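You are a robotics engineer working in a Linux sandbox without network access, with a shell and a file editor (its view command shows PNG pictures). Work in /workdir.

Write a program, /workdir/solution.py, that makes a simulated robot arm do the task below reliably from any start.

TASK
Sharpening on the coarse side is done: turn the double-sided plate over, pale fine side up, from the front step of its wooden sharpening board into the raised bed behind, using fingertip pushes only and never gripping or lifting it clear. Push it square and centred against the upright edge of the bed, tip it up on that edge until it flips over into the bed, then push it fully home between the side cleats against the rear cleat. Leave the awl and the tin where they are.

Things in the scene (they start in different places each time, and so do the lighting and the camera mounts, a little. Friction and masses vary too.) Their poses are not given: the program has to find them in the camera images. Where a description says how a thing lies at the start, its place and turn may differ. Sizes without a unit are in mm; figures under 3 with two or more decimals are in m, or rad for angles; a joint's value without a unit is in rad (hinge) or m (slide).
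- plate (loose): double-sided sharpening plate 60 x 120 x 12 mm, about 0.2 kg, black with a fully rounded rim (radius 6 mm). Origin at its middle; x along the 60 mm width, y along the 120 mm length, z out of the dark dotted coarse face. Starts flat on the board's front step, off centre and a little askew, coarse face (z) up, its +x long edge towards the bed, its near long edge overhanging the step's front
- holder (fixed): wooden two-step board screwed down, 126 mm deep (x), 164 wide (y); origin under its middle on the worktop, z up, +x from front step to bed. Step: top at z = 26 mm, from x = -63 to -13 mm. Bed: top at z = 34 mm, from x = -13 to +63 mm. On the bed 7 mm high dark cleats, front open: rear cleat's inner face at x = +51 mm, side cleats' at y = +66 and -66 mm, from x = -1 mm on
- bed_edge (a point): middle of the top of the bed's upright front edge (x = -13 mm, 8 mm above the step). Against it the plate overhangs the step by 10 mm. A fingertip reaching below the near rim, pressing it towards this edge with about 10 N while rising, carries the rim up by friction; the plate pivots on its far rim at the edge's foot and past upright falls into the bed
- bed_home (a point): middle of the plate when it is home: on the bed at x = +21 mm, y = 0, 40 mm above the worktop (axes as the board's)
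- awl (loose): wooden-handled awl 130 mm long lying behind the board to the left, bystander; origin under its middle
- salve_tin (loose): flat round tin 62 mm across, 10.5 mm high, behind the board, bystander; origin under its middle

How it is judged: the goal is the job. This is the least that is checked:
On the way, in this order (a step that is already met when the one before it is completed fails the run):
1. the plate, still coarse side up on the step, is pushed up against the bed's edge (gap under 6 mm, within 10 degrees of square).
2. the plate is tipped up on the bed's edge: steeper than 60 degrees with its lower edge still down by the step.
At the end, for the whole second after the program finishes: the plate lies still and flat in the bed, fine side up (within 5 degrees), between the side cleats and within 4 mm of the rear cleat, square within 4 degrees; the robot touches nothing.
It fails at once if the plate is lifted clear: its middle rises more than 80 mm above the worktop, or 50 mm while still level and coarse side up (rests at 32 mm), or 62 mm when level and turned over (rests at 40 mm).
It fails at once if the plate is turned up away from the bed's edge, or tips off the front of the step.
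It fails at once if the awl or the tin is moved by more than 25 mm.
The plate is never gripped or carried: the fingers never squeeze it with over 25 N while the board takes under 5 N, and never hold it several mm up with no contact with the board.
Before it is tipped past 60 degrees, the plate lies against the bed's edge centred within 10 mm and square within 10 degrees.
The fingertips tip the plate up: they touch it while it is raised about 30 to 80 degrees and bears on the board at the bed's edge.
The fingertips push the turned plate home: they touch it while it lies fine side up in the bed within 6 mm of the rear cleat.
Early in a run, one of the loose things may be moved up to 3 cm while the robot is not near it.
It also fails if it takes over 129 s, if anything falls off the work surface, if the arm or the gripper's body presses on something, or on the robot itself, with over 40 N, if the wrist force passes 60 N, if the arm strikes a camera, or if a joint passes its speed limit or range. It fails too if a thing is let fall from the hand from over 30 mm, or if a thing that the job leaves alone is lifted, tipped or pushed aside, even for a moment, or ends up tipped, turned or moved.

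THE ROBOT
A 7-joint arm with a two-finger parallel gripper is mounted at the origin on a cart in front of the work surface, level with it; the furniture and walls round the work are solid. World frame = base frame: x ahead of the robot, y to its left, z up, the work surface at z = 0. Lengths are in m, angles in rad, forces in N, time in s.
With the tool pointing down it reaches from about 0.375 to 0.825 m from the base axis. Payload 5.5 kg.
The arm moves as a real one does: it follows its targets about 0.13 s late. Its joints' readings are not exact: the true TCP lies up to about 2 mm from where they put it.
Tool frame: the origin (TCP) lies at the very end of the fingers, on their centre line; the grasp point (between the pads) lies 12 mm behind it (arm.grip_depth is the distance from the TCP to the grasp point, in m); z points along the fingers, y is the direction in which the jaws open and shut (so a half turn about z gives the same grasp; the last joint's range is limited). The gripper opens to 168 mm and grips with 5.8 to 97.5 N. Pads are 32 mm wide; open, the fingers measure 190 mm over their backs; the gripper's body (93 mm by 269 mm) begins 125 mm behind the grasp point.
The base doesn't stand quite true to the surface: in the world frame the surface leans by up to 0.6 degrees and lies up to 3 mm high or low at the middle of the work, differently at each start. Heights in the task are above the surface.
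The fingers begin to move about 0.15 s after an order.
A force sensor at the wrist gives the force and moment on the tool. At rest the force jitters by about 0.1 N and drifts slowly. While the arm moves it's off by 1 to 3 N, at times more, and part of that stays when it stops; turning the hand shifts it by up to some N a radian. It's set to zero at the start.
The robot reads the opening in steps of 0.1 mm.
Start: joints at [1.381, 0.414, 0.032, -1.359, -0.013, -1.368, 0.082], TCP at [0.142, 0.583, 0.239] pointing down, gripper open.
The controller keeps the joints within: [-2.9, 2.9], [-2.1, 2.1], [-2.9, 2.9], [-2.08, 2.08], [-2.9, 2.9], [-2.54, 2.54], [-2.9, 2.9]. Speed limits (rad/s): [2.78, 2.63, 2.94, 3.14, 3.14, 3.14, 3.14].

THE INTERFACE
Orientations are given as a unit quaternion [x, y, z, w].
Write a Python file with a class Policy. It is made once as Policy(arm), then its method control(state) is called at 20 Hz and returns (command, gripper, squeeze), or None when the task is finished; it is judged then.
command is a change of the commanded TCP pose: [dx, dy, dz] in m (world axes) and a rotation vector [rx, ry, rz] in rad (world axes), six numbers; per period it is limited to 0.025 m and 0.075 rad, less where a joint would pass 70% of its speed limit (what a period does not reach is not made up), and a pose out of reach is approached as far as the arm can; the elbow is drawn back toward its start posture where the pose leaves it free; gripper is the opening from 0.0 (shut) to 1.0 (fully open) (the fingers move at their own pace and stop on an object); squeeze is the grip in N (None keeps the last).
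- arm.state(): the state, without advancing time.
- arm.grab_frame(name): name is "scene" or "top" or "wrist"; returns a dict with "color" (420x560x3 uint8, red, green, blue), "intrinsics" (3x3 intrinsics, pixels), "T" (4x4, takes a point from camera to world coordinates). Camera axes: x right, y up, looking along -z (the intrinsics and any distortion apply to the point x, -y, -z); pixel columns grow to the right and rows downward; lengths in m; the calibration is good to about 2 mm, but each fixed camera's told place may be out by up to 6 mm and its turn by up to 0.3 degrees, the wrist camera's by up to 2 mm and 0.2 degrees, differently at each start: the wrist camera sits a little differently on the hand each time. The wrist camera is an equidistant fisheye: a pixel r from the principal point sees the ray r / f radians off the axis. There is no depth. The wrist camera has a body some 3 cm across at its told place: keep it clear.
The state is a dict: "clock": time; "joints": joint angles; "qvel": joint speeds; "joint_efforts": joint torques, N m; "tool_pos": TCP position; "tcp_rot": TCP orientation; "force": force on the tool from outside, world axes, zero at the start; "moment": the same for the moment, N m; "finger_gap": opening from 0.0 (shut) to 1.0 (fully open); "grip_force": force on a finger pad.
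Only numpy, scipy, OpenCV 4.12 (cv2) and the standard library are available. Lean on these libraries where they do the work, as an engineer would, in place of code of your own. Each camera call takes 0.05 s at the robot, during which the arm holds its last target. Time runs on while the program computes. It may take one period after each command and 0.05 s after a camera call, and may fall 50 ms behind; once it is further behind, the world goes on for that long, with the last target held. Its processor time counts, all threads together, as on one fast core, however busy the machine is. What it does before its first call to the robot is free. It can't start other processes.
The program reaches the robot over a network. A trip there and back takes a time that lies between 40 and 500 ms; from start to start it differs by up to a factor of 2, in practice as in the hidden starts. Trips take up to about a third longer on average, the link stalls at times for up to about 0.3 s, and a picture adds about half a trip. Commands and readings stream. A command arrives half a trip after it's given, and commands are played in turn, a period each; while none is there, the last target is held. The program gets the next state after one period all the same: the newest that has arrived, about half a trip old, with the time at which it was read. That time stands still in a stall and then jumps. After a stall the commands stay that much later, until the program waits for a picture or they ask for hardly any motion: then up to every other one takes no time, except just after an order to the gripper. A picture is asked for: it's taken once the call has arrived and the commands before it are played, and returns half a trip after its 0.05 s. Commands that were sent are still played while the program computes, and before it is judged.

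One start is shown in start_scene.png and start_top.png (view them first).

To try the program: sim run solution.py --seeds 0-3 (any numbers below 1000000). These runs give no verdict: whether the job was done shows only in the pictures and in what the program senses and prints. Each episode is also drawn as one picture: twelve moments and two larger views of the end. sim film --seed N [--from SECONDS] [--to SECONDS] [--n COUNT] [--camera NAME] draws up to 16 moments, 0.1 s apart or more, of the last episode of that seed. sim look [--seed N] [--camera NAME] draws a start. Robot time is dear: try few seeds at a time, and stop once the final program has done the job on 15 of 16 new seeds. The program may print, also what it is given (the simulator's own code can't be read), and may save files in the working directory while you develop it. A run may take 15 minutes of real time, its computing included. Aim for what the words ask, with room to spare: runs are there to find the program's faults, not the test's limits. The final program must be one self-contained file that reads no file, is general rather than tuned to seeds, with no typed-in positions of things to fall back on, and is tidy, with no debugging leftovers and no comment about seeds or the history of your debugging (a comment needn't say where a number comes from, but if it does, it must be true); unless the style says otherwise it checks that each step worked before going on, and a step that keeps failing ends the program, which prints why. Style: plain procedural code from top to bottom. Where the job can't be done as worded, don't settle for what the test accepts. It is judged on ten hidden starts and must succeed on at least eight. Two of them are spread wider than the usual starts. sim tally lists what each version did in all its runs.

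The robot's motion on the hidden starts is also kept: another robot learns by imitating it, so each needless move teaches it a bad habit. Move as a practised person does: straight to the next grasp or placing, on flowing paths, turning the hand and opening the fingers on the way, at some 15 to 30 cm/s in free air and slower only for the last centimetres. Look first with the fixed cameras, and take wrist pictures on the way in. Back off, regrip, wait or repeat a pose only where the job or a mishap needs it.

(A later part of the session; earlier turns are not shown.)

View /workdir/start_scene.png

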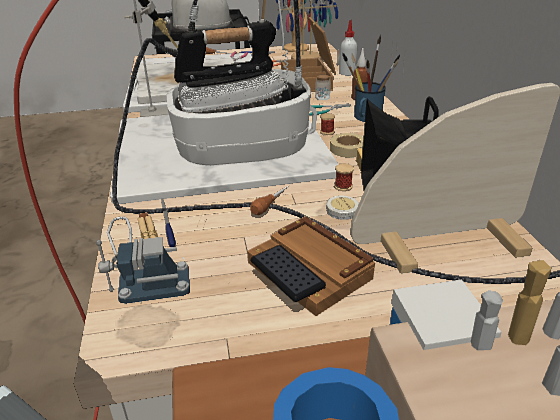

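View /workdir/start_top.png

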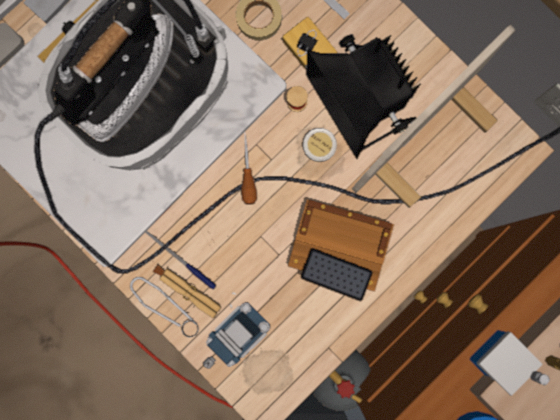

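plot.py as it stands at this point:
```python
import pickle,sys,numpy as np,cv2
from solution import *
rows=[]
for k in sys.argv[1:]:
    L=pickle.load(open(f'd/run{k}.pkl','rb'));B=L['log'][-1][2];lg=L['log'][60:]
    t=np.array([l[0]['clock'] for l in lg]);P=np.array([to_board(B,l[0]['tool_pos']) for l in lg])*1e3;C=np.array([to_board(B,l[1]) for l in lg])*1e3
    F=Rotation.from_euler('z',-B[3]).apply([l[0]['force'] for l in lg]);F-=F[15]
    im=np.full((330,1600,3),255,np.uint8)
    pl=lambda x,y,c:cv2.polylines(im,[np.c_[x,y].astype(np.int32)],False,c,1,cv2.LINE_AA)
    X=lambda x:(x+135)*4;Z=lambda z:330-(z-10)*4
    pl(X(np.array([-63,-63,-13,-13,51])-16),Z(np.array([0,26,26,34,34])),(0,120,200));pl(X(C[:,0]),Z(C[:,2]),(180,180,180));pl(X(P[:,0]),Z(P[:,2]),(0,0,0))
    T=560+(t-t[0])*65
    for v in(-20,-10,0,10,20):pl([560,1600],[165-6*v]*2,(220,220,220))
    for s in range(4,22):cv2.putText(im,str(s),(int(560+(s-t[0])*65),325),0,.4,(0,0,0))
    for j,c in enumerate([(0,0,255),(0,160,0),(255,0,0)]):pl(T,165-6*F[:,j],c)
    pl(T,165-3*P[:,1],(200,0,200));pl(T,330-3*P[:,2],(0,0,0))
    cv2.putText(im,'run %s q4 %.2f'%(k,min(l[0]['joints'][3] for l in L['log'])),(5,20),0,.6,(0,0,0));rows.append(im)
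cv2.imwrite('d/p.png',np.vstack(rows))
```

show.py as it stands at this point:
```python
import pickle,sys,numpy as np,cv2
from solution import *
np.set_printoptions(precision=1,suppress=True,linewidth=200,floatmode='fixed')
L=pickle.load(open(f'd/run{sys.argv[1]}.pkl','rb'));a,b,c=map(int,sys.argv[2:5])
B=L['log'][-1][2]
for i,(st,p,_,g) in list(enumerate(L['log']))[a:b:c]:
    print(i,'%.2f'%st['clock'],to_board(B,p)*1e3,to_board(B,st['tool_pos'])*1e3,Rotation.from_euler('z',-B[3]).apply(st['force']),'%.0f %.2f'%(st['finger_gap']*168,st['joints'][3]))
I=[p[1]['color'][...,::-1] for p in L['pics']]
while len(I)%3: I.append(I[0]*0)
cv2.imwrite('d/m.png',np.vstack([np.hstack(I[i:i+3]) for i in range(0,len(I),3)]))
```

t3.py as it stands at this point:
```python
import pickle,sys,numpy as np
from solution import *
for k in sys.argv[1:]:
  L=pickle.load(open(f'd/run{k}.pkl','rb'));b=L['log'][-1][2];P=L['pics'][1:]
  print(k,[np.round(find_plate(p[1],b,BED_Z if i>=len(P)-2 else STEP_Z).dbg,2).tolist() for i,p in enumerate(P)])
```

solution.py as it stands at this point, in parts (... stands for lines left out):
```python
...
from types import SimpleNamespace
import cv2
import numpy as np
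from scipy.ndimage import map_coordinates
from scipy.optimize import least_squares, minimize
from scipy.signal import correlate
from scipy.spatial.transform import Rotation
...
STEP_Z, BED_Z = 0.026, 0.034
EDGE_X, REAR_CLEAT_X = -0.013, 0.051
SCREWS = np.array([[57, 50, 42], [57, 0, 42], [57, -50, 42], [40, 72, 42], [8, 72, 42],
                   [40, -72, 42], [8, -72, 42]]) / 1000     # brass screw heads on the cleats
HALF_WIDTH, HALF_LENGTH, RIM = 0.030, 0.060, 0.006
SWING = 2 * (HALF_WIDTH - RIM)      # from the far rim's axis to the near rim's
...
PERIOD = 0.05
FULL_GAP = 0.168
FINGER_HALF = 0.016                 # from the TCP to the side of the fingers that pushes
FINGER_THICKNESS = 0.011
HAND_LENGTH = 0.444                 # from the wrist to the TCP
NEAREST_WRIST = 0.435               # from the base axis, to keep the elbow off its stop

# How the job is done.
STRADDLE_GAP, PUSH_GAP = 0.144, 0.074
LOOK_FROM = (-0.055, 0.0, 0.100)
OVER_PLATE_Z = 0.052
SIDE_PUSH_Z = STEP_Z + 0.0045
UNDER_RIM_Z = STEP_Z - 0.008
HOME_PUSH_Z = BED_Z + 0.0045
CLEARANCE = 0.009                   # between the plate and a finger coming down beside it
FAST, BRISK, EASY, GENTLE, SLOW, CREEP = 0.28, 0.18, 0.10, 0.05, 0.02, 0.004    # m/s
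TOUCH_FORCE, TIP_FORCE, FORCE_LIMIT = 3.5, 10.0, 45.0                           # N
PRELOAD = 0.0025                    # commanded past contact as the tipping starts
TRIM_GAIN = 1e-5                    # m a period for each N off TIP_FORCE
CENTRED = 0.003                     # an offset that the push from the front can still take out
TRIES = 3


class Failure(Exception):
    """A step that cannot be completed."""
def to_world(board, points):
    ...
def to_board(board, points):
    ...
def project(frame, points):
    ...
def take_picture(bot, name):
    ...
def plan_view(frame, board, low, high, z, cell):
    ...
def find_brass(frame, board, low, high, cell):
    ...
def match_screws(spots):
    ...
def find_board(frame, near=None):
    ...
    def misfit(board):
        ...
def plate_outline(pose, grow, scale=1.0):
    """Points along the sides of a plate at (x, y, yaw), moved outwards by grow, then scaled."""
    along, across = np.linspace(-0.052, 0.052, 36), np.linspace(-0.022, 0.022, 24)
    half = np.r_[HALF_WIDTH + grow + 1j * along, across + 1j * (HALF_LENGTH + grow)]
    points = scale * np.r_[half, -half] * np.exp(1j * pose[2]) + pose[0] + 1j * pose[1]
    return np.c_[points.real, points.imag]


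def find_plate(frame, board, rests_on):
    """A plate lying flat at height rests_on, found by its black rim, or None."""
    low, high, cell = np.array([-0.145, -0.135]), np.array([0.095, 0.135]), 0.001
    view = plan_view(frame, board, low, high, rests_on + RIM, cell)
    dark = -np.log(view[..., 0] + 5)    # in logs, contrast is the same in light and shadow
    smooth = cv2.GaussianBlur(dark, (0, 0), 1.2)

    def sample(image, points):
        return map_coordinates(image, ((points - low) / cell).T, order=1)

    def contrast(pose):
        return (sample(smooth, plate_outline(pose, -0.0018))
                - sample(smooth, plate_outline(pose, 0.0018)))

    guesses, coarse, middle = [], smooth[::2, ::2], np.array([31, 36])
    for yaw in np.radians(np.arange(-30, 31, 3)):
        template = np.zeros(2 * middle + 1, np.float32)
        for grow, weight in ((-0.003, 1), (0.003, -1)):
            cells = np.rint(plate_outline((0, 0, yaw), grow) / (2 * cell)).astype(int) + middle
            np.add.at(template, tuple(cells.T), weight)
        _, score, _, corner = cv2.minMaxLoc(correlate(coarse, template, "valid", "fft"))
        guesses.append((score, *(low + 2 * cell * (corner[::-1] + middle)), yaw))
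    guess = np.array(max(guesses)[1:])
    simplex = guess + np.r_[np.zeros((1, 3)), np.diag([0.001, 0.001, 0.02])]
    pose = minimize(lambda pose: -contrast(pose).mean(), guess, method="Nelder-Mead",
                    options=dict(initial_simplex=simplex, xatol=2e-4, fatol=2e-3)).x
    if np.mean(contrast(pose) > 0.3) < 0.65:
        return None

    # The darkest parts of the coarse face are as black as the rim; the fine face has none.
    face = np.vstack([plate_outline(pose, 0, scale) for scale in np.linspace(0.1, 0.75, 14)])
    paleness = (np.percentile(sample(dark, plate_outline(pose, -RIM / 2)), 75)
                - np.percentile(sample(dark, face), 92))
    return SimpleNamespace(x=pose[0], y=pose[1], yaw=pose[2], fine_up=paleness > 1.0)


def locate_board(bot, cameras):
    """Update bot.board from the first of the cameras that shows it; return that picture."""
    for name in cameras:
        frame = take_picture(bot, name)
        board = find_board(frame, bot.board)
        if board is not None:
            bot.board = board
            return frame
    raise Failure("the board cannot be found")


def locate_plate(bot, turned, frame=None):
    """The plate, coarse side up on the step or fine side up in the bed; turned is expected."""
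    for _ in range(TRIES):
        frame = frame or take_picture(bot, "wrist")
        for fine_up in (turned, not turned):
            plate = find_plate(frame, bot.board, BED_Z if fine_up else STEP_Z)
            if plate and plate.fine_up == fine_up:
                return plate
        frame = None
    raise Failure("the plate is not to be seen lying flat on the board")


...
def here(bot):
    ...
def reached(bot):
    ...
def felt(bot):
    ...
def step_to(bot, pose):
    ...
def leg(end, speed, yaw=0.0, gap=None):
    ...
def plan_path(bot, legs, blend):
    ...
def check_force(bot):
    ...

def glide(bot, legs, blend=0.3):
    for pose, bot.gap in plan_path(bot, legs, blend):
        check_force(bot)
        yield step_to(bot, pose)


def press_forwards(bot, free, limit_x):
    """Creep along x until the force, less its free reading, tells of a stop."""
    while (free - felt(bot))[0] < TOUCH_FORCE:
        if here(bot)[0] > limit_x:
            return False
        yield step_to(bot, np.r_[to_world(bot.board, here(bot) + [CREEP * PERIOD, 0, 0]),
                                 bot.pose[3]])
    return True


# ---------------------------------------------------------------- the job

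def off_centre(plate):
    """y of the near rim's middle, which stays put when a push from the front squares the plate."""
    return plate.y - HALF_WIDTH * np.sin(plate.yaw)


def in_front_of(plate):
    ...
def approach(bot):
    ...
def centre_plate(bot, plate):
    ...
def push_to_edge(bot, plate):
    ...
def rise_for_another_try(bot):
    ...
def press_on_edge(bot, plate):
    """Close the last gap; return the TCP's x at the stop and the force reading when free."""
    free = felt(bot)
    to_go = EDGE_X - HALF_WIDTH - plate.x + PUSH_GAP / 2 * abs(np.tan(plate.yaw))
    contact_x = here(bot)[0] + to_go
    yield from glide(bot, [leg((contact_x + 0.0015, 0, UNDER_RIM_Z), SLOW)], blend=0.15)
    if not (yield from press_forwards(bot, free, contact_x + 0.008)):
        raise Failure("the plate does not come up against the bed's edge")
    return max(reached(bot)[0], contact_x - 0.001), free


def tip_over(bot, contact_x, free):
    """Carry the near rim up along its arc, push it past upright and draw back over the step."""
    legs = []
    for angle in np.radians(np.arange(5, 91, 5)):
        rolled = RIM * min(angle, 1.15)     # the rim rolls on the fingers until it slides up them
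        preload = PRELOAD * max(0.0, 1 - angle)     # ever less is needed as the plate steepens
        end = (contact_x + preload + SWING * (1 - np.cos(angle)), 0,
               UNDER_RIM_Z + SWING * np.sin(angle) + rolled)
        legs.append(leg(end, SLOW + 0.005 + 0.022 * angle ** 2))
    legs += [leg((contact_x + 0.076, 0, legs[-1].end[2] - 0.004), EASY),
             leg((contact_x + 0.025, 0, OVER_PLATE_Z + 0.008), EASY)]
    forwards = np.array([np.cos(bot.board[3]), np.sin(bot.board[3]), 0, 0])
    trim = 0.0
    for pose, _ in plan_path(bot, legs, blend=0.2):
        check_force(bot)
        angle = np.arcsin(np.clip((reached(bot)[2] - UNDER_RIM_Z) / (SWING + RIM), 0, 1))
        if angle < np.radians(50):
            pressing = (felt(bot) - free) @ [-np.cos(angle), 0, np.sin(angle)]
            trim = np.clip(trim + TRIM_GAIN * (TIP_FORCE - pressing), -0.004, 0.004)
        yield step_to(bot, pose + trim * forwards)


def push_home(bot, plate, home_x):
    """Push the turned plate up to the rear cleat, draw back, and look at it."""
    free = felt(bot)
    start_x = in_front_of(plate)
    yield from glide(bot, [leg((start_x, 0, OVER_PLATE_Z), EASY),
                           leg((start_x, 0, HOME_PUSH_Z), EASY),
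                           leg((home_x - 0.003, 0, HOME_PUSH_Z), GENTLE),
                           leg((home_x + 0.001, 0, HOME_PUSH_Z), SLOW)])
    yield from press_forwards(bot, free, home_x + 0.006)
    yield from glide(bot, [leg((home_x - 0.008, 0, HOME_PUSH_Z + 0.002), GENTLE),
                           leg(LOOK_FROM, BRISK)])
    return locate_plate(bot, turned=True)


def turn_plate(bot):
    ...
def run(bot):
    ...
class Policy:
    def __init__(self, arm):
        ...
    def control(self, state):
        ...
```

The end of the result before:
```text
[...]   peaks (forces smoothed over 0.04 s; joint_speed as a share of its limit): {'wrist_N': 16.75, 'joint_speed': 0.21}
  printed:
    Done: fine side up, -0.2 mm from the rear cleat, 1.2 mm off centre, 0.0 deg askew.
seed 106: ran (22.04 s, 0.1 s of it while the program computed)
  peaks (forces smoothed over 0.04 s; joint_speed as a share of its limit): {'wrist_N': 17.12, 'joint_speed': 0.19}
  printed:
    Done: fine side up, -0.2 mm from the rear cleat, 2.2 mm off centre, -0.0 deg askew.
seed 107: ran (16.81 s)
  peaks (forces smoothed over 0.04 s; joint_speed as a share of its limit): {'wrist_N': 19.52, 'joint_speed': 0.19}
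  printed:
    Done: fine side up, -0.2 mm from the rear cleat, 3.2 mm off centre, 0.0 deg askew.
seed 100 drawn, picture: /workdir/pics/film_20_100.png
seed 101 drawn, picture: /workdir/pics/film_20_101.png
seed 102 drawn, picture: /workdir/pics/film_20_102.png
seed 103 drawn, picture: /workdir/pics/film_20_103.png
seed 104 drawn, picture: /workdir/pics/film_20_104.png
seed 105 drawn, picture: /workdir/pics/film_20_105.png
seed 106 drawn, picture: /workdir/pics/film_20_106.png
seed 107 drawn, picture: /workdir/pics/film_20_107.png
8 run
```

```bash
cd /workdir; cat solution.py tail.py > dev.py; for s in 101 103 106; do sim run dev.py --seeds $s; done; python3 plot.py 9 10 11
```

View /workdir/pics/film_20_101.png

View /workdir/pics/film_20_103.png

View /workdir/d/p.png

```text
seed 101: ran (13.42 s)
  peaks (forces smoothed over 0.04 s; joint_speed as a share of its limit): {'wrist_N': 48.92, 'joint_speed': 0.21}
  printed:
    0 board [530.2 -64.7   0.   -4.9]
    74 board [526.4 -63.   -3.3  -4.9]
    74 plate (array([-56.5,  25.4,  -7.5]), np.False_, np.int64(0))
    104 plate (array([-50.9,  -0.2,  -2.1]), np.False_, np.int64(0))
    138 plate (array([-49.7,  -1.1,  -0.7]), np.False_, np.int64(0))
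    Stopped: the hand has run into something
    log 9
seed 101 drawn, picture: /workdir/pics/film_21_101.png
1 run
seed 103: ran (19.56 s, 0.11 s of it while the program computed)
  peaks (forces smoothed over 0.04 s; joint_speed as a share of its limit): {'wrist_N': 27.23, 'joint_speed': 0.2}
  printed:
    0 board [527.8  -9.4  -0.    2.1]
    70 board [524.1 -20.2  -4.9   1.9]
    70 plate (array([-53.9, -23.9,  -3.4]), np.False_, np.int64(0))
    99 plate (array([-52.3,  -2.1,  -3.5]), np.False_, np.int64(0))
    134 plate (array([-48.9,  -0. ,  -0.5]), np.False_, np.int64(0))
    211 plate (array([-6.8,  1.2, -0. ]), np.True_, np.int64(0))
    265 plate None
    265 plate None
    265 plate None
    265 plate None
    265 plate None
    265 plate None
    Stopped: the plate is not to be seen lying flat on the board
    log 10
seed 103 drawn, picture: /workdir/pics/film_22_103.png
1 run
seed 106: ran (22.09 s)
  peaks (forces smoothed over 0.04 s; joint_speed as a share of its limit): {'wrist_N': 18.04, 'joint_speed': 0.19}
  printed:
    0 board [516.6 -51.2   0.   -8.2]
    72 board [517.4 -46.1  -2.2  -8.3]
    72 plate (array([-53.4, -21.6,  -9.8]), np.False_, np.int64(0))
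    98 plate (array([-50.6,  -3.9,  -8.1]), np.False_, np.int64(0))
    135 plate (array([-45.9,  -0.7,  -3.2]), np.False_, np.int64(0))
    209 plate (array([-4.8,  1.8, -0. ]), np.True_, np.int64(0))
    257 plate (array([21.2, 19.2, -0. ]), np.True_, np.int64(0))
    303 plate (array([21.2, 18.8, -0. ]), np.True_, np.int64(0))
    350 plate (array([21.2, 18.2, -0. ]), np.True_, np.int64(0))
    Stopped: the plate cannot be pushed home
    log 11
seed 106 drawn, picture: /workdir/pics/film_23_106.png
1 run
```

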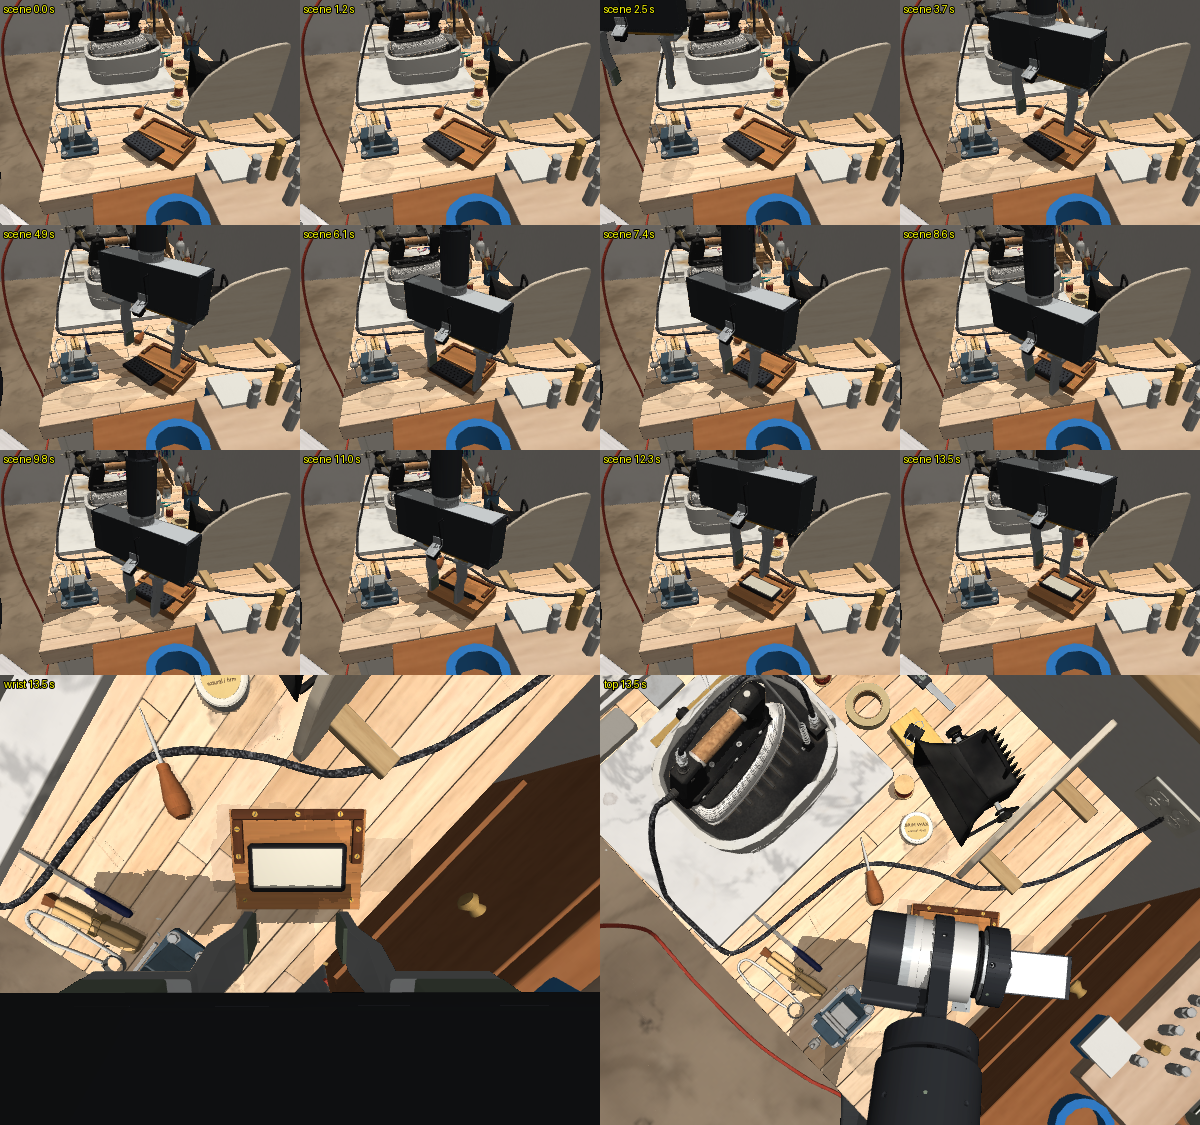

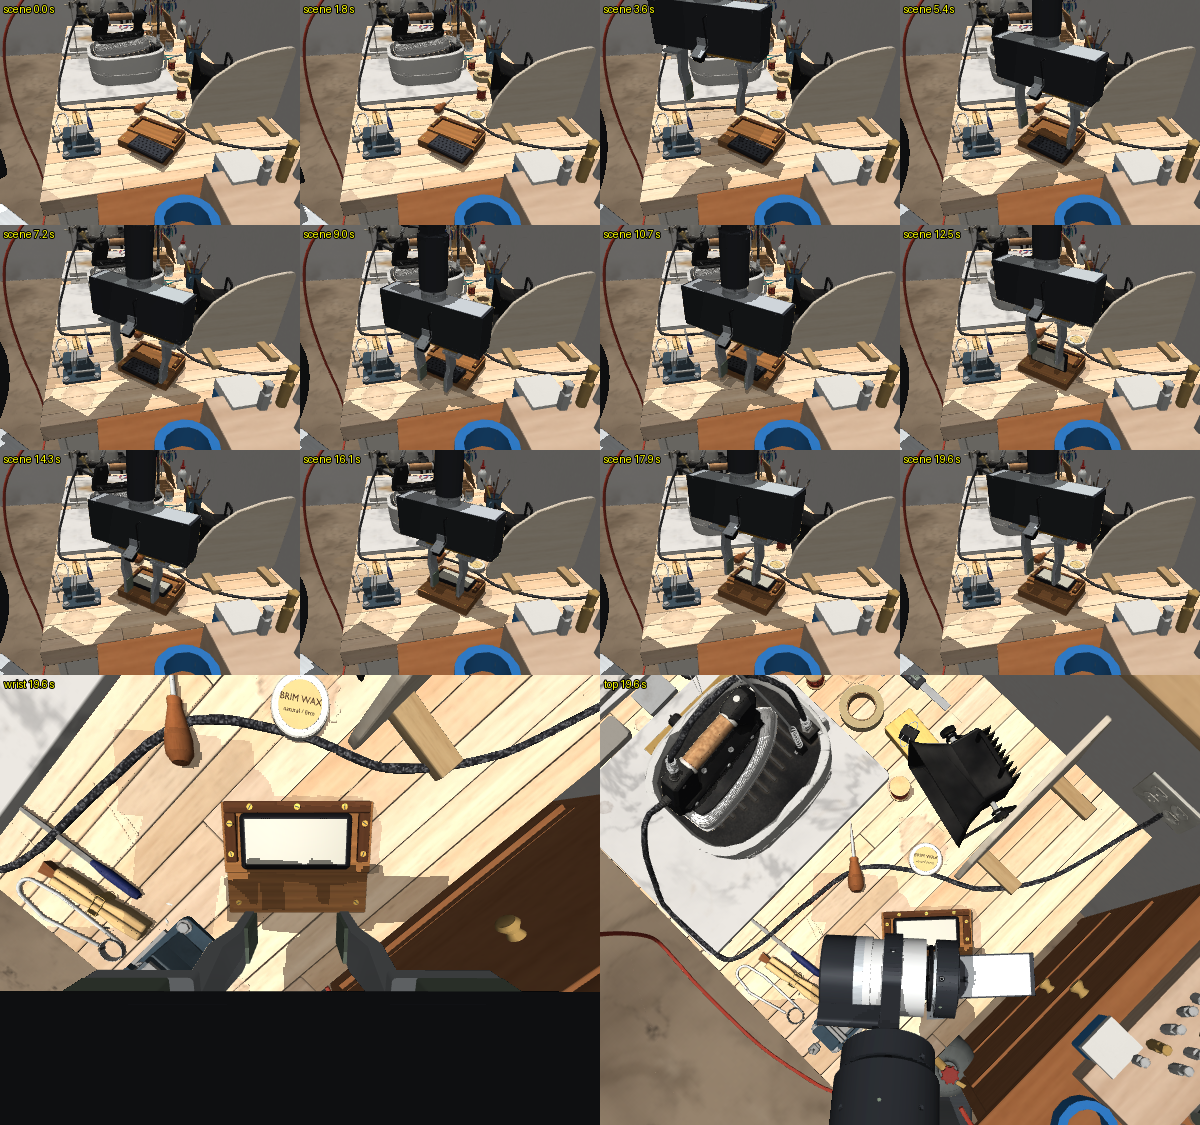

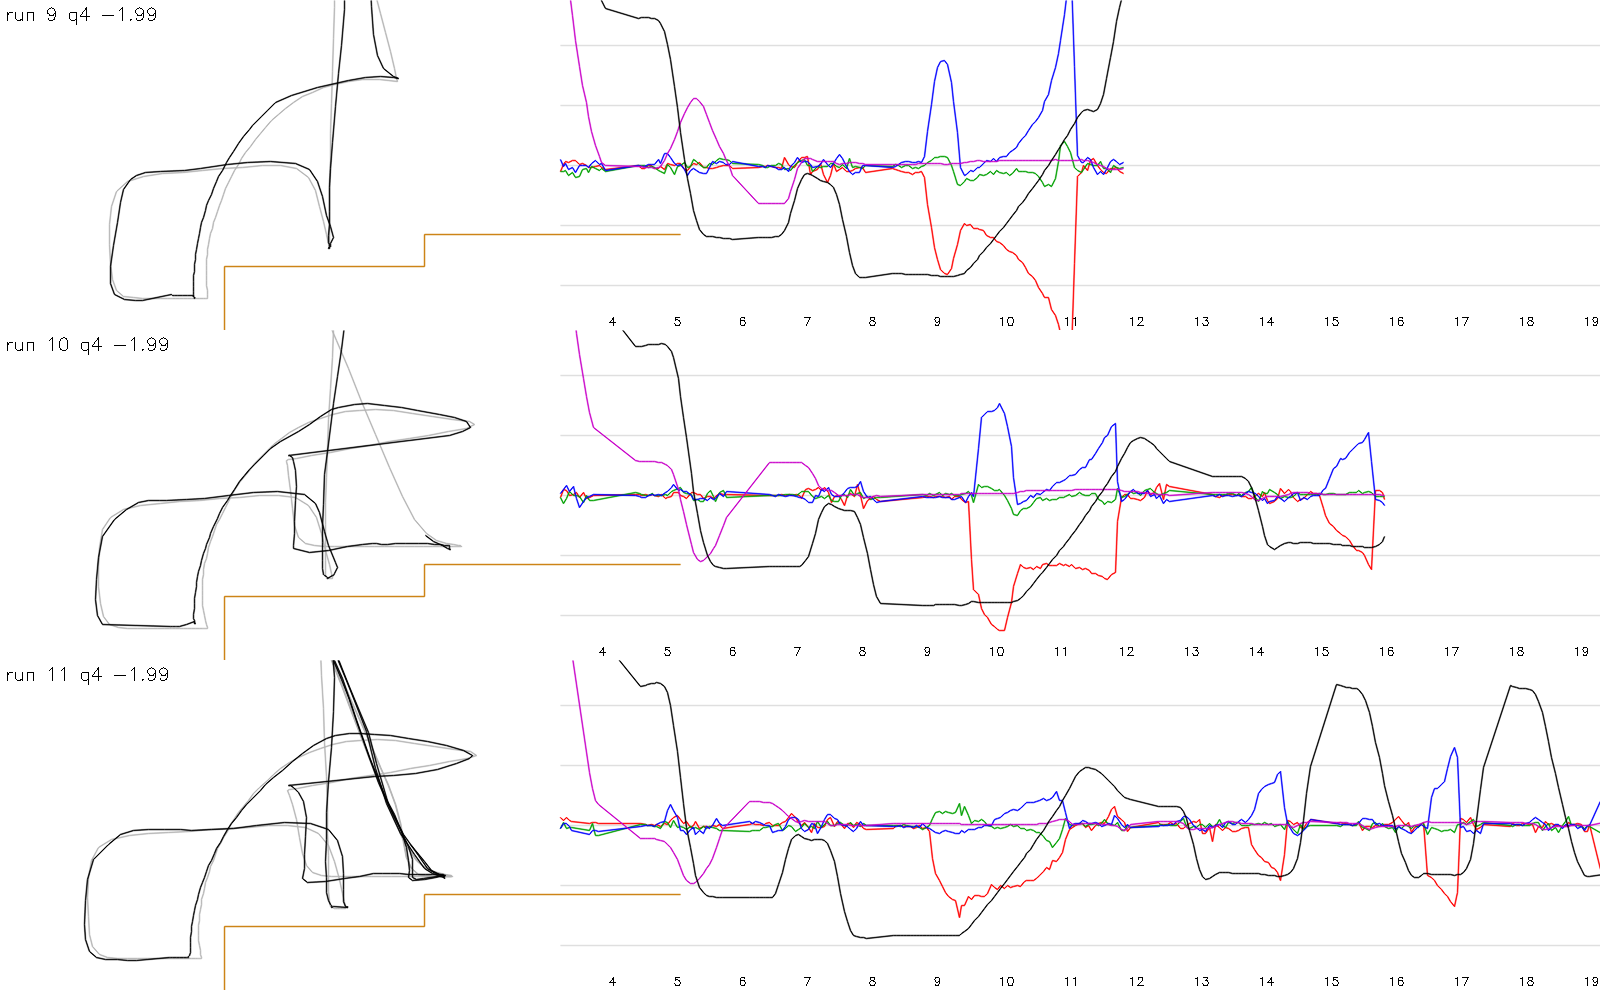

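```bash
cd /workdir; python3 show.py 9 136 205 2; python3 - <<'E'
import pickle,numpy as np,cv2
from solution import *
R=[]
for k,i in((10,-1),(11,-1),(1,-1),(0,-2)):
    L=pickle.load(open(f'd/run{k}.pkl','rb'));b=L['log'][-1][2]
    v=plan_view(L['pics'][i][1],b,(-.05,-.1),(.08,.1),.04,.0005)[::-1,::-1]
    f=np.log(np.clip(2*v[...,0]-v[...,2],0,None)+5)
    R.append(np.vstack([(255*(v[...,::-1]/255)**.6),np.dstack([f*42]*3)]))
    print(v[120,30:100:3].round().astype(int).tolist())
cv2.imwrite('d/m.png',np.hstack(R))
E
```

View /workdir/d/m.png

```text
136 7.87 [-92.0   0.0  18.0] [-103.9    0.5   17.6] [ 1.5 -0.4 -1.0] 74 -1.99
138 7.96 [-91.8   0.0  18.0] [-99.3   0.2  17.4] [ 0.7 -0.1  0.1] 74 -1.99
140 8.42 [-90.0  -0.0  18.0] [-92.1   0.2  18.9] [ 1.1 -0.0 -0.1] 74 -1.99
142 8.52 [-88.0  -0.0  18.0] [-92.0   0.2  18.7] [ 0.8 -0.4  0.6] 74 -1.99
144 8.62 [-86.0   0.0  18.0] [-91.9   0.2  18.6] [ 0.7 -0.1  0.8] 74 -1.99
146 8.72 [-84.1  -0.0  18.0] [-90.5   0.3  18.6] [ 0.6 -0.4  0.6] 74 -1.98
148 8.82 [-83.3  -0.0  18.0] [-88.1   0.4  18.6] [ 0.9 -0.2  0.7] 74 -1.98
150 8.92 [-83.1  -0.0  18.2] [-86.6   0.4  18.4] [-4.7  0.4  5.7] 74 -1.98
152 9.03 [-83.2  -0.0  19.9] [-86.4   0.3  18.2] [-11.8   1.2  14.1] 74 -1.97
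154 9.12 [-83.4  -0.0  22.4] [-86.4   0.3  18.0] [-15.4   1.4  17.4] 74 -1.97
156 9.22 [-83.5   0.0  25.0] [-86.4   0.3  17.9] [-16.4   1.2  16.9] 74 -1.97
158 9.32 [-83.4  -0.0  27.5] [-86.4   0.4  18.0] [-13.7  -1.2  10.7] 74 -1.97
160 9.42 [-83.0   0.0  30.1] [-86.5   0.6  18.3] [-9.0 -3.4 -0.2] 74 -1.96
162 9.52 [-82.6   0.0  32.8] [-86.6   1.0  19.7] [-8.1 -2.2 -1.5] 74 -1.96
164 9.62 [-81.9   0.0  35.5] [-86.6   1.2  22.1] [-8.7 -2.5 -0.9] 74 -1.96
166 9.72 [-81.2  -0.0  38.2] [-86.5   1.3  24.7] [-8.8 -1.6 -0.3] 74 -1.96
168 9.82 [-80.2  -0.0  41.0] [-86.2   1.3  27.6] [-9.8 -1.5  0.9] 74 -1.96
170 9.93 [-79.2  -0.0  43.9] [-85.9   1.3  30.2] [-10.1  -1.6   1.2] 74 -1.95
172 10.03 [-77.9  -0.0  46.8] [-85.4   1.3  32.9] [-11.0  -1.3   1.4] 74 -1.95
174 10.12 [-76.3   0.0  49.8] [-84.8   1.3  35.6] [-12.2  -1.3   1.6] 74 -1.94
176 10.22 [-74.5  -0.0  52.9] [-84.2   1.3  38.2] [-12.6  -1.5   2.6] 74 -1.94
178 10.32 [-72.4  -0.0  56.0] [-83.3   1.4  41.0] [-13.8  -1.2   3.8] 74 -1.94
180 10.42 [-69.9   0.0  59.2] [-82.2   1.4  43.9] [-15.1  -1.1   5.2] 74 -1.93
182 10.53 [-67.0  -0.0  62.3] [-80.9   1.4  47.2] [-16.6  -1.3   7.0] 74 -1.92
184 10.62 [-63.5   0.0  65.4] [-79.5   1.4  50.0] [-18.5  -2.0   8.1] 74 -1.92
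186 10.72 [-59.3  -0.0  68.3] [-77.7   1.5  53.1] [-20.1  -3.6  10.7] 74 -1.91
188 10.82 [-54.2   0.0  70.5] [-75.3   1.6  56.7] [-22.1  -3.6  14.3] 74 -1.90
190 10.93 [-47.9   0.0  72.1] [-72.7   1.6  60.0] [-24.6   0.6  18.8] 74 -1.89
192 11.03 [-40.2   0.0  72.6] [-69.7   1.5  63.5] [-28.4   3.9  25.3] 74 -1.88
194 11.12 [-35.8  -0.0  72.9] [-66.1   1.6  66.8] [-34.1   2.1  36.3] 74 -1.87
196 11.22 [-37.5   0.0  79.5] [-55.5   1.6  70.7] [-0.0 -0.9  1.7] 74 -1.85
198 11.32 [-39.9   0.0  89.2] [-43.7   1.6  73.2] [ 1.8 -0.8  0.7] 74 -1.83
200 11.42 [-42.3   0.0  98.9] [-36.7   1.2  73.1] [2.6 0.1 1.1] 74 -1.81
202 11.53 [-44.7   0.0 108.6] [-36.7   0.3  73.5] [ 1.9 -0.1 -1.4] 74 -1.81
204 11.62 [-47.2   0.0 118.3] [-40.6  -0.6  78.6] [ 0.6 -0.6 -1.4] 74 -1.80
[[240, 219, 184], [238, 216, 181], [229, 201, 167], [189, 142, 101], [177, 119, 75], [118, 82, 57], [115, 79, 58], [116, 79, 58], [114, 78, 57], [111, 76, 56], [112, 78, 57], [112, 77, 57], [86, 65, 51], [97, 73, 54], [180, 123, 76], [149, 105, 69], [74, 64, 55], [69, 61, 54], [83, 76, 71], [220, 218, 210], [243, 242, 235], [243, 242, 235], [243, 242, 236], [243, 242, 236]]
[[177, 147, 124], [211, 181, 156], [241, 220, 191], [218, 166, 125], [172, 110, 66], [94, 60, 42], [84, 53, 39], [85, 54, 40], [85, 54, 41], [82, 53, 39], [82, 53, 38], [81, 52, 38], [74, 49, 37], [92, 60, 40], [107, 69, 45], [54, 40, 34], [49, 39, 35], [51, 42, 38], [106, 98, 89], [169, 159, 147], [169, 160, 148], [169, 159, 148], [168, 159, 148], [168, 160, 148]]
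[[231, 193, 151], [231, 193, 152], [226, 185, 144], [184, 128, 87], [135, 79, 46], [88, 53, 34], [91, 55, 36], [90, 54, 35], [87, 53, 35], [88, 54, 35], [87, 53, 35], [86, 53, 36], [71, 47, 32], [140, 82, 47], [167, 97, 57], [167, 97, 56], [148, 87, 51], [56, 42, 33], [49, 40, 34], [54, 45, 39], [146, 133, 118], [220, 204, 183], [223, 207, 185], [223, 208, 185]]
[[232, 208, 179], [232, 209, 181], [231, 206, 177], [201, 153, 114], [160, 100, 57], [86, 50, 31], [78, 45, 29], [78, 45, 29], [79, 45, 29], [80, 46, 29], [80, 46, 29], [79, 45, 28], [51, 30, 18], [77, 46, 26], [183, 114, 65], [185, 116, 66], [162, 100, 59], [34, 25, 22], [21, 21, 23], [26, 25, 28], [36, 35, 38], [36, 36, 38], [37, 37, 38], [38, 37, 39]]
[ WARN:0@0.604] global loadsave.cpp:1063 imwrite_ Unsupported depth image for selected encoder is fallbacked to CV_8U.
```

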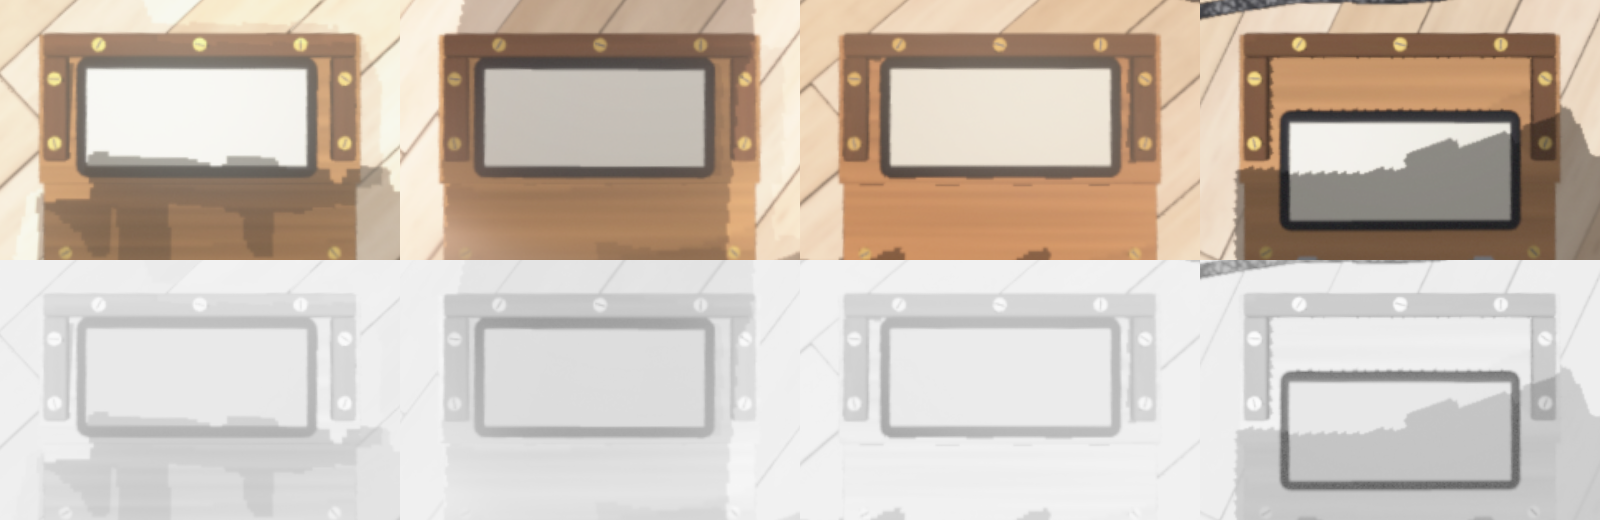

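```bash
cd /workdir; python3 - <<'E'
s=open('solution.py').read()
def rep(a,b):
    global s
    assert s.count(a)==1,a
    s=s.replace(a,b)
def cut(a,b,new):
    global s
    s=s[:s.index(a)]+new+s[s.index(b):]
cut("def find_plate","def locate_board",'''def find_plate(frame, board, fine_up):
    """The plate lying fine side up in the bed, or coarse side up on the step, or None.

    The first is found by its pale face within the black rim, the second by the rim against the
    wood. Brightness is taken in logs, so that an edge is as strong in shadow as in the light.
    """
    if fine_up:
        low, high, z, edge = (-0.080, -0.095), (0.090, 0.095), BED_Z + 2 * RIM, -RIM
    else:
        low, high, z, edge = (-0.140, -0.135), (0.030, 0.135), STEP_Z + RIM, 0.0
    cell = 0.001
    view = plan_view(frame, board, low, high, z, cell)
    pale = np.log(view[..., 2] + 5)
    woody = np.log(np.maximum(2 * view[..., 0] - view[..., 2], 0) + 10)
    inside = cv2.GaussianBlur(pale if fine_up else -woody, (0, 0), 1.2)

    def sample(image, points):
        return map_coordinates(image, ((points - low) / cell).T, order=1)

    def contrast(pose):
        return (sample(inside, plate_outline(pose, edge - 0.0018))
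                - sample(inside, plate_outline(pose, edge + 0.0018)))

    guesses, middle = [], np.array([31, 36])
    for yaw in np.radians(np.arange(-30, 31, 3)):
        template = np.zeros(2 * middle + 1, np.float32)
        for grow, weight in ((edge - 0.003, 1), (edge + 0.003, -1)):
            cells = np.rint(plate_outline((0, 0, yaw), grow) / (2 * cell)).astype(int) + middle
            np.add.at(template, tuple(cells.T), weight)
        _, score, _, corner = cv2.minMaxLoc(correlate(inside[::2, ::2], template, "valid", "fft"))
        guesses.append((score, *(low + 2 * cell * (corner[::-1] + middle)), yaw))
    guess = np.array(max(guesses)[1:])
    simplex = guess + np.r_[np.zeros((1, 3)), np.diag([0.001, 0.001, 0.02])]
    pose = minimize(lambda pose: -contrast(pose).mean(), guess, method="Nelder-Mead",
                    options=dict(initial_simplex=simplex, xatol=2e-4, fatol=2e-3)).x

    # The dots of the coarse face are as black as the rim; the fine face is pale all over.
    face = np.vstack([plate_outline(pose, 0, scale) for scale in np.linspace(0.1, 0.75, 14)])
    paleness = (np.percentile(sample(pale, face), 8)
                - np.percentile(sample(pale, plate_outline(pose, -RIM / 2)), 25))
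    #DBG
    if np.mean(contrast(pose) > 0.25) < 0.65 or not (paleness > 0.6 if fine_up else paleness < 1.1):
        return None
    return SimpleNamespace(x=pose[0], y=pose[1], yaw=pose[2], fine_up=fine_up)


''')
rep('''            plate = find_plate(frame, bot.board, BED_Z if fine_up else STEP_Z)
            if plate and plate.fine_up == fine_up:''','''            plate = find_plate(frame, bot.board, fine_up)
            if plate:''')
rep("UNDER_RIM_Z = STEP_Z - 0.008","UNDER_RIM_Z = STEP_Z - 0.013")
rep("TRIM_GAIN = 1e-5                    # m a period for each N off TIP_FORCE","LEAD = 0.005                        # by which the fingers rise ahead of the rim's arc\nEASE_GAIN = 2e-5                    # m a period drawn back for each N over TIP_FORCE")
cut("def press_forwards","# ---------------------------------------------------------------- the job",'''def press_forwards(bot, free, limit_x, slope=0.0):
    """Creep along x until the force, less its free reading, tells of a stop."""
    while (free - felt(bot))[0] < TOUCH_FORCE:
        if here(bot)[0] > limit_x:
            return False
        ahead = here(bot) + CREEP * PERIOD * np.array([1, 0, slope])
        yield step_to(bot, np.r_[to_world(bot.board, ahead), bot.pose[3]])
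    return True


''')
rep('''    yield from glide(bot, [leg((contact_x + 0.0015, 0, UNDER_RIM_Z), SLOW)], blend=0.15)
    if not (yield from press_forwards(bot, free, contact_x + 0.008)):''','''    yield from glide(bot, [leg((contact_x + 0.0005, 0, UNDER_RIM_Z), SLOW)], blend=0.15)
    # A level push makes the arm bear down on the overhanging rim, so this one rises a little.
    if not (yield from press_forwards(bot, free, contact_x + 0.008, slope=0.4)):''')
cut("def tip_over","def push_home",'''def tip_over(bot, contact_x, free):
    """Carry the near rim up along its arc, push it past upright and draw back over the step.

    Friction lifts the rim at first. Soon the plate leans on the fingers by its own weight, and
    they ease off and rise ahead of it so as not to wedge it. Once steep, it slides up them.
    """
    legs = []
    for angle in np.radians(np.arange(5, 66, 5)):
        eased = min(angle, 1.0)
        end = (contact_x + SWING * (1 - np.cos(angle)) + PRELOAD * (1 - eased), 0,
               UNDER_RIM_Z + SWING * np.sin(angle) + RIM * angle + LEAD * eased)
        legs.append(leg(end, 0.028 + 0.025 * angle ** 2))
    legs += [leg((contact_x + 0.076, 0, legs[-1].end[2]), EASY),
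             leg((contact_x + 0.025, 0, OVER_PLATE_Z + 0.008), EASY)]
    forwards = np.array([np.cos(bot.board[3]), np.sin(bot.board[3]), 0, 0])
    drawn_back = 0.0
    for pose, _ in plan_path(bot, legs, blend=0.2):
        check_force(bot)
        if reached(bot)[2] > UNDER_RIM_Z + 0.003:
            excess = max(0.0, np.linalg.norm(felt(bot) - free) - TIP_FORCE)
            drawn_back = min(drawn_back + EASE_GAIN * excess, 0.004)
        yield step_to(bot, pose - drawn_back * forwards)


''')
open('solution.py','w').write(s)
E
cat > t3.py <<'E'
import pickle,sys,numpy as np
src=open('solution.py').read().replace('#DBG','D[:]=[np.mean(contrast(pose) > 0.25),np.median(contrast(pose)),paleness,pose[0]*1e3,pose[1]*1e3,pose[2]*57.3]');D=[];exec(src)
for k in sys.argv[1:]:
  L=pickle.load(open(f'd/run{k}.pkl','rb'));b=L['log'][-1][2]
  for p in L['pics'][1:]:
    print(k,p[2],end=' ')
    for f in (False,True):
        r=find_plate(p[1],b,f);print('|','OK' if r else '--',' '.join('%6.2f'%d for d in D),end=' ')
    print()
E
python3 t3.py 0 1 2 3 4 5 6 7 8 9 10 11
```

```text
0 74 | OK   1.00   1.54   0.16 -54.46  24.81  -2.43 | --   0.55   0.54   0.05  26.20   8.80  -0.00 
0 106 | OK   1.00   1.57   0.06 -51.20   0.81   0.01 | --   0.60   0.60   0.69  26.20   7.40  -0.00 
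0 140 | OK   1.00   1.65   0.28 -46.75   0.20  -0.00 | --   0.50   0.41   0.79  24.20   7.40  -0.00 
0 273 | --   0.43   0.07   0.66 -62.20   1.75   0.00 | OK   1.00   1.39   1.75  -5.20  -0.20   0.01 
0 350 | --   0.50   0.22   0.51 -34.20  19.98   0.00 | OK   1.00   1.63   2.63  21.19  -0.83   0.01 
1 71 | OK   1.00   1.24   0.22 -57.32  -4.78  -6.90 | --   0.37   0.02   0.59  -0.20  -7.32  -6.45 
1 104 | OK   1.00   1.23   0.24 -49.20  -1.20  -0.01 | --   0.50   0.22   0.46  23.79   8.20   0.00 
1 179 | --   0.37   0.03  -0.11 -61.20   1.19   0.01 | OK   1.00   1.14   1.70  -4.21  -0.20   0.01 
1 229 | --   0.32   0.04   0.27 -34.20   1.94   0.01 | OK   1.00   1.12   1.56  21.20  -0.31  -0.00 
2 76 | OK   1.00   1.35   0.07 -57.55  -3.83 -10.29 | --   0.58   0.35  -0.03  25.27  -9.21  -0.21 
2 111 | OK   1.00   1.54   0.08 -47.42   0.76  -1.42 | --   0.52   0.47   0.60  23.72   7.98   0.60 
2 186 | --   0.38   0.06   0.44 -63.21   5.83  -0.00 | OK   1.00   1.26   1.60  -6.21   2.21   0.00 
2 235 | --   0.32   0.01   0.42 -34.67  -0.64  -0.62 | OK   1.00   1.44   1.62  21.15   2.25  -0.17 
3 76 | OK   1.00   1.63   0.43 -55.41  13.85 -11.93 | --   0.51   0.39   0.07  26.19   7.80  -0.00 
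3 102 | OK   1.00   1.63   0.17 -52.23  -2.05  -8.41 | --   0.55   0.50   0.31  26.19   6.80  -0.01 
3 140 | OK   1.00   1.80   0.26 -45.90  -0.13  -2.52 | --   0.50   0.37   0.63  24.20   6.80  -0.00 
3 226 | --   0.38   0.02   0.80 -62.20  -1.98  -0.00 | OK   1.00   1.49   1.93  -5.00   1.20  -0.00 
3 276 | --   0.30   0.00   0.23 -34.80   3.65   0.00 | OK   1.00   1.59   1.93  20.91   1.20  -0.12 
4 72 | OK   1.00   1.27   0.27 -55.54  -7.46 -10.32 | --   0.50   0.24   0.54  25.20   9.20  -0.01 
4 106 | OK   1.00   1.41   0.59 -46.00  -2.85  -2.09 | --   0.50   0.38   0.66  23.80   8.20   0.01 
4 179 | --   0.38   0.05   0.05 -62.19   3.82  -0.01 | OK   1.00   1.35   1.87  -5.19  -2.35  -0.00 
4 230 | --   0.32   0.02  -0.03 -34.20   1.44   0.00 | OK   1.00   1.34   1.91  21.20  -2.20   0.01 
5 72 | OK   1.00   1.62   0.47 -58.12  -6.91 -11.90 | --   0.50   0.25   0.50  25.79  -8.80  -0.03 
5 109 | OK   1.00   1.78   0.35 -45.55  -1.12  -0.31 | --   0.50   0.16   0.99  10.53   8.19  -0.38 
5 181 | --   0.40   0.05   0.65 -61.21   2.93   0.01 | OK   1.00   1.55   2.02  -4.25  -0.80   0.04 
5 239 | --   0.47   0.09   0.20 -34.82 -19.80  -0.02 | OK   1.00   1.51   2.23  20.83   0.20  -0.02 
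6 74 | OK   1.00   1.87   0.56 -53.95   8.05  -8.05 | --   0.50   0.33   0.63  25.20   9.20   0.00 
6 97 | OK   1.00   1.85   0.24 -51.96  -1.60  -5.88 | --   0.50   0.34   0.70  25.20   8.20  -0.00 
6 134 | OK   1.00   1.91   0.56 -47.46  -0.71  -1.90 | --   0.50   0.46   0.85  23.78   8.20   0.01 
6 209 | --   0.40   0.06   1.04 -63.80   2.99   0.01 | OK   1.00   1.68   2.33  -6.79   1.80  -0.00 
6 260 | --   0.31   0.00   1.02 -34.80   3.78   0.00 | OK   1.00   1.64   2.26  21.19   2.20  -0.00 
7 73 | OK   1.00   1.55   0.06 -56.92  22.62  -1.25 | --   0.50   0.33   0.41  25.80  -9.19   0.01 
7 102 | OK   1.00   1.58   0.02 -55.01   2.30   0.25 | --   0.61   0.56   0.64  25.80   8.20   0.00 
7 137 | OK   1.00   1.56   0.37 -48.20   0.84   0.00 | --   0.52   0.47   0.56  24.20   8.20  -0.00 
7 212 | --   0.40   0.06   0.29 -62.20   5.05   0.00 | OK   1.00   1.54   1.99  -5.19   2.80   0.01 
7 268 | --   0.45   0.13  -0.20 -34.81   5.81  -0.01 | OK   1.00   1.53   2.13  21.19   3.75   0.01 
8 72 | OK   1.00   1.06   0.31 -55.20  25.20  -0.00 | --   0.38  -0.01   0.41   2.27   9.12  -0.79 
8 104 | OK   0.88   1.10   0.27 -55.07  -5.91  -0.34 | --   0.41   0.01   0.57   2.93  -9.13  -0.36 
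8 121 | OK   0.88   1.07   0.21 -55.21  -1.80  -0.02 | --   0.40   0.01   0.61   2.80  -8.20  -0.00 
8 156 | OK   0.97   1.13   0.39 -48.19  -0.20  -0.01 | --   0.50   0.21   0.63  23.20  -8.20   0.01 
8 196 | OK   0.94   1.11   0.42 -43.20   0.89  -0.00 | --   0.44  -0.00   0.53  12.80  -8.79   0.00 
8 209 | OK   1.00   1.14   0.41 -43.20   0.80  -0.00 | --   0.44   0.00   0.50  12.80  -9.20  -0.01 
8 232 | OK   0.98   1.14   0.43 -43.20   0.81  -0.01 | --   0.50   0.21   0.59  23.20  -8.20   0.01 
8 319 | --   0.38   0.05   0.10 -62.20   1.83  -0.00 | OK   1.00   1.09   1.44  -5.80   2.15  -0.01 
8 384 | --   0.33   0.01   0.00 -40.21   5.00  -0.01 | OK   1.00   1.07   1.41  15.20   2.20  -0.01 
8 432 | --   0.32   0.07  -0.00 -34.20   4.37   0.00 | OK   1.00   1.09   1.45  21.17   2.80  -0.01 
9 74 | OK   1.00   1.75   0.28 -56.54  25.43  -7.51 | --   0.50   0.33   0.67  26.20  -8.80  -0.00 
9 104 | OK   1.00   1.95   0.13 -50.87  -0.15  -2.07 | --   0.50   0.37   0.61  26.20  -8.80  -0.00 
9 138 | OK   1.00   1.87   0.81 -49.76  -1.05  -0.68 | --   0.50   0.45   0.76  24.19  -8.20  -0.00 
10 70 | OK   0.91   0.91   0.47 -53.90 -23.84  -3.32 | --   0.54   0.28   0.24  25.80  -9.20  -0.00 
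10 99 | OK   0.88   1.02   0.29 -52.26  -2.07  -3.45 | --   0.55   0.32   0.42  25.51  -8.31  -0.43 
10 134 | OK   1.00   1.13  -0.04 -48.93   0.00  -0.54 | --   0.50   0.28   0.52  24.20  -8.75  -0.00 
10 211 | --   0.40   0.06   0.17 -63.09   1.20   0.11 | OK   1.00   0.95   1.16  -6.20   1.20   0.00 
10 265 | --   0.36   0.07  -0.15 -33.67  -2.54  -0.88 | OK   1.00   1.03   1.50  21.20   1.21  -0.01 
10 265 | --   0.32   0.13  -0.16 -33.60 -19.93  -1.88 | OK   1.00   1.01   1.47  21.20   1.20  -0.01 
10 265 | --   0.32   0.14  -0.16 -33.65 -19.73  -1.85 | OK   1.00   1.01   1.46  21.21   1.20  -0.01 
11 72 | OK   1.00   0.87   0.12 -53.45 -21.57  -9.80 | --   0.50   0.18   0.29  25.51  -9.31  -0.34 
11 98 | OK   0.88   0.98   0.00 -50.59  -3.86  -8.13 | --   0.50   0.22   0.36  25.78  -9.19  -0.05 
11 135 | OK   0.97   1.00   0.10 -45.99  -0.72  -3.21 | --   0.50   0.18   0.54  24.20   8.20  -0.00 
11 209 | --   0.46   0.06   0.20 -60.81   2.80   0.01 | OK   1.00   1.03   1.41  -4.21   1.80   0.00 
11 257 | --   0.48   0.14   0.22 -34.20  -3.19  -0.00 | OK   1.00   1.09   1.43  20.80   2.20  -0.01 
11 303 | --   0.47   0.13   0.22 -34.20  -4.79  -0.02 | OK   1.00   1.09   1.42  20.82   2.21  -0.03 
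11 350 | --   0.48   0.14   0.21 -34.21  -5.78  -0.02 | OK   1.00   1.09   1.42  20.80   2.20  -0.00
```

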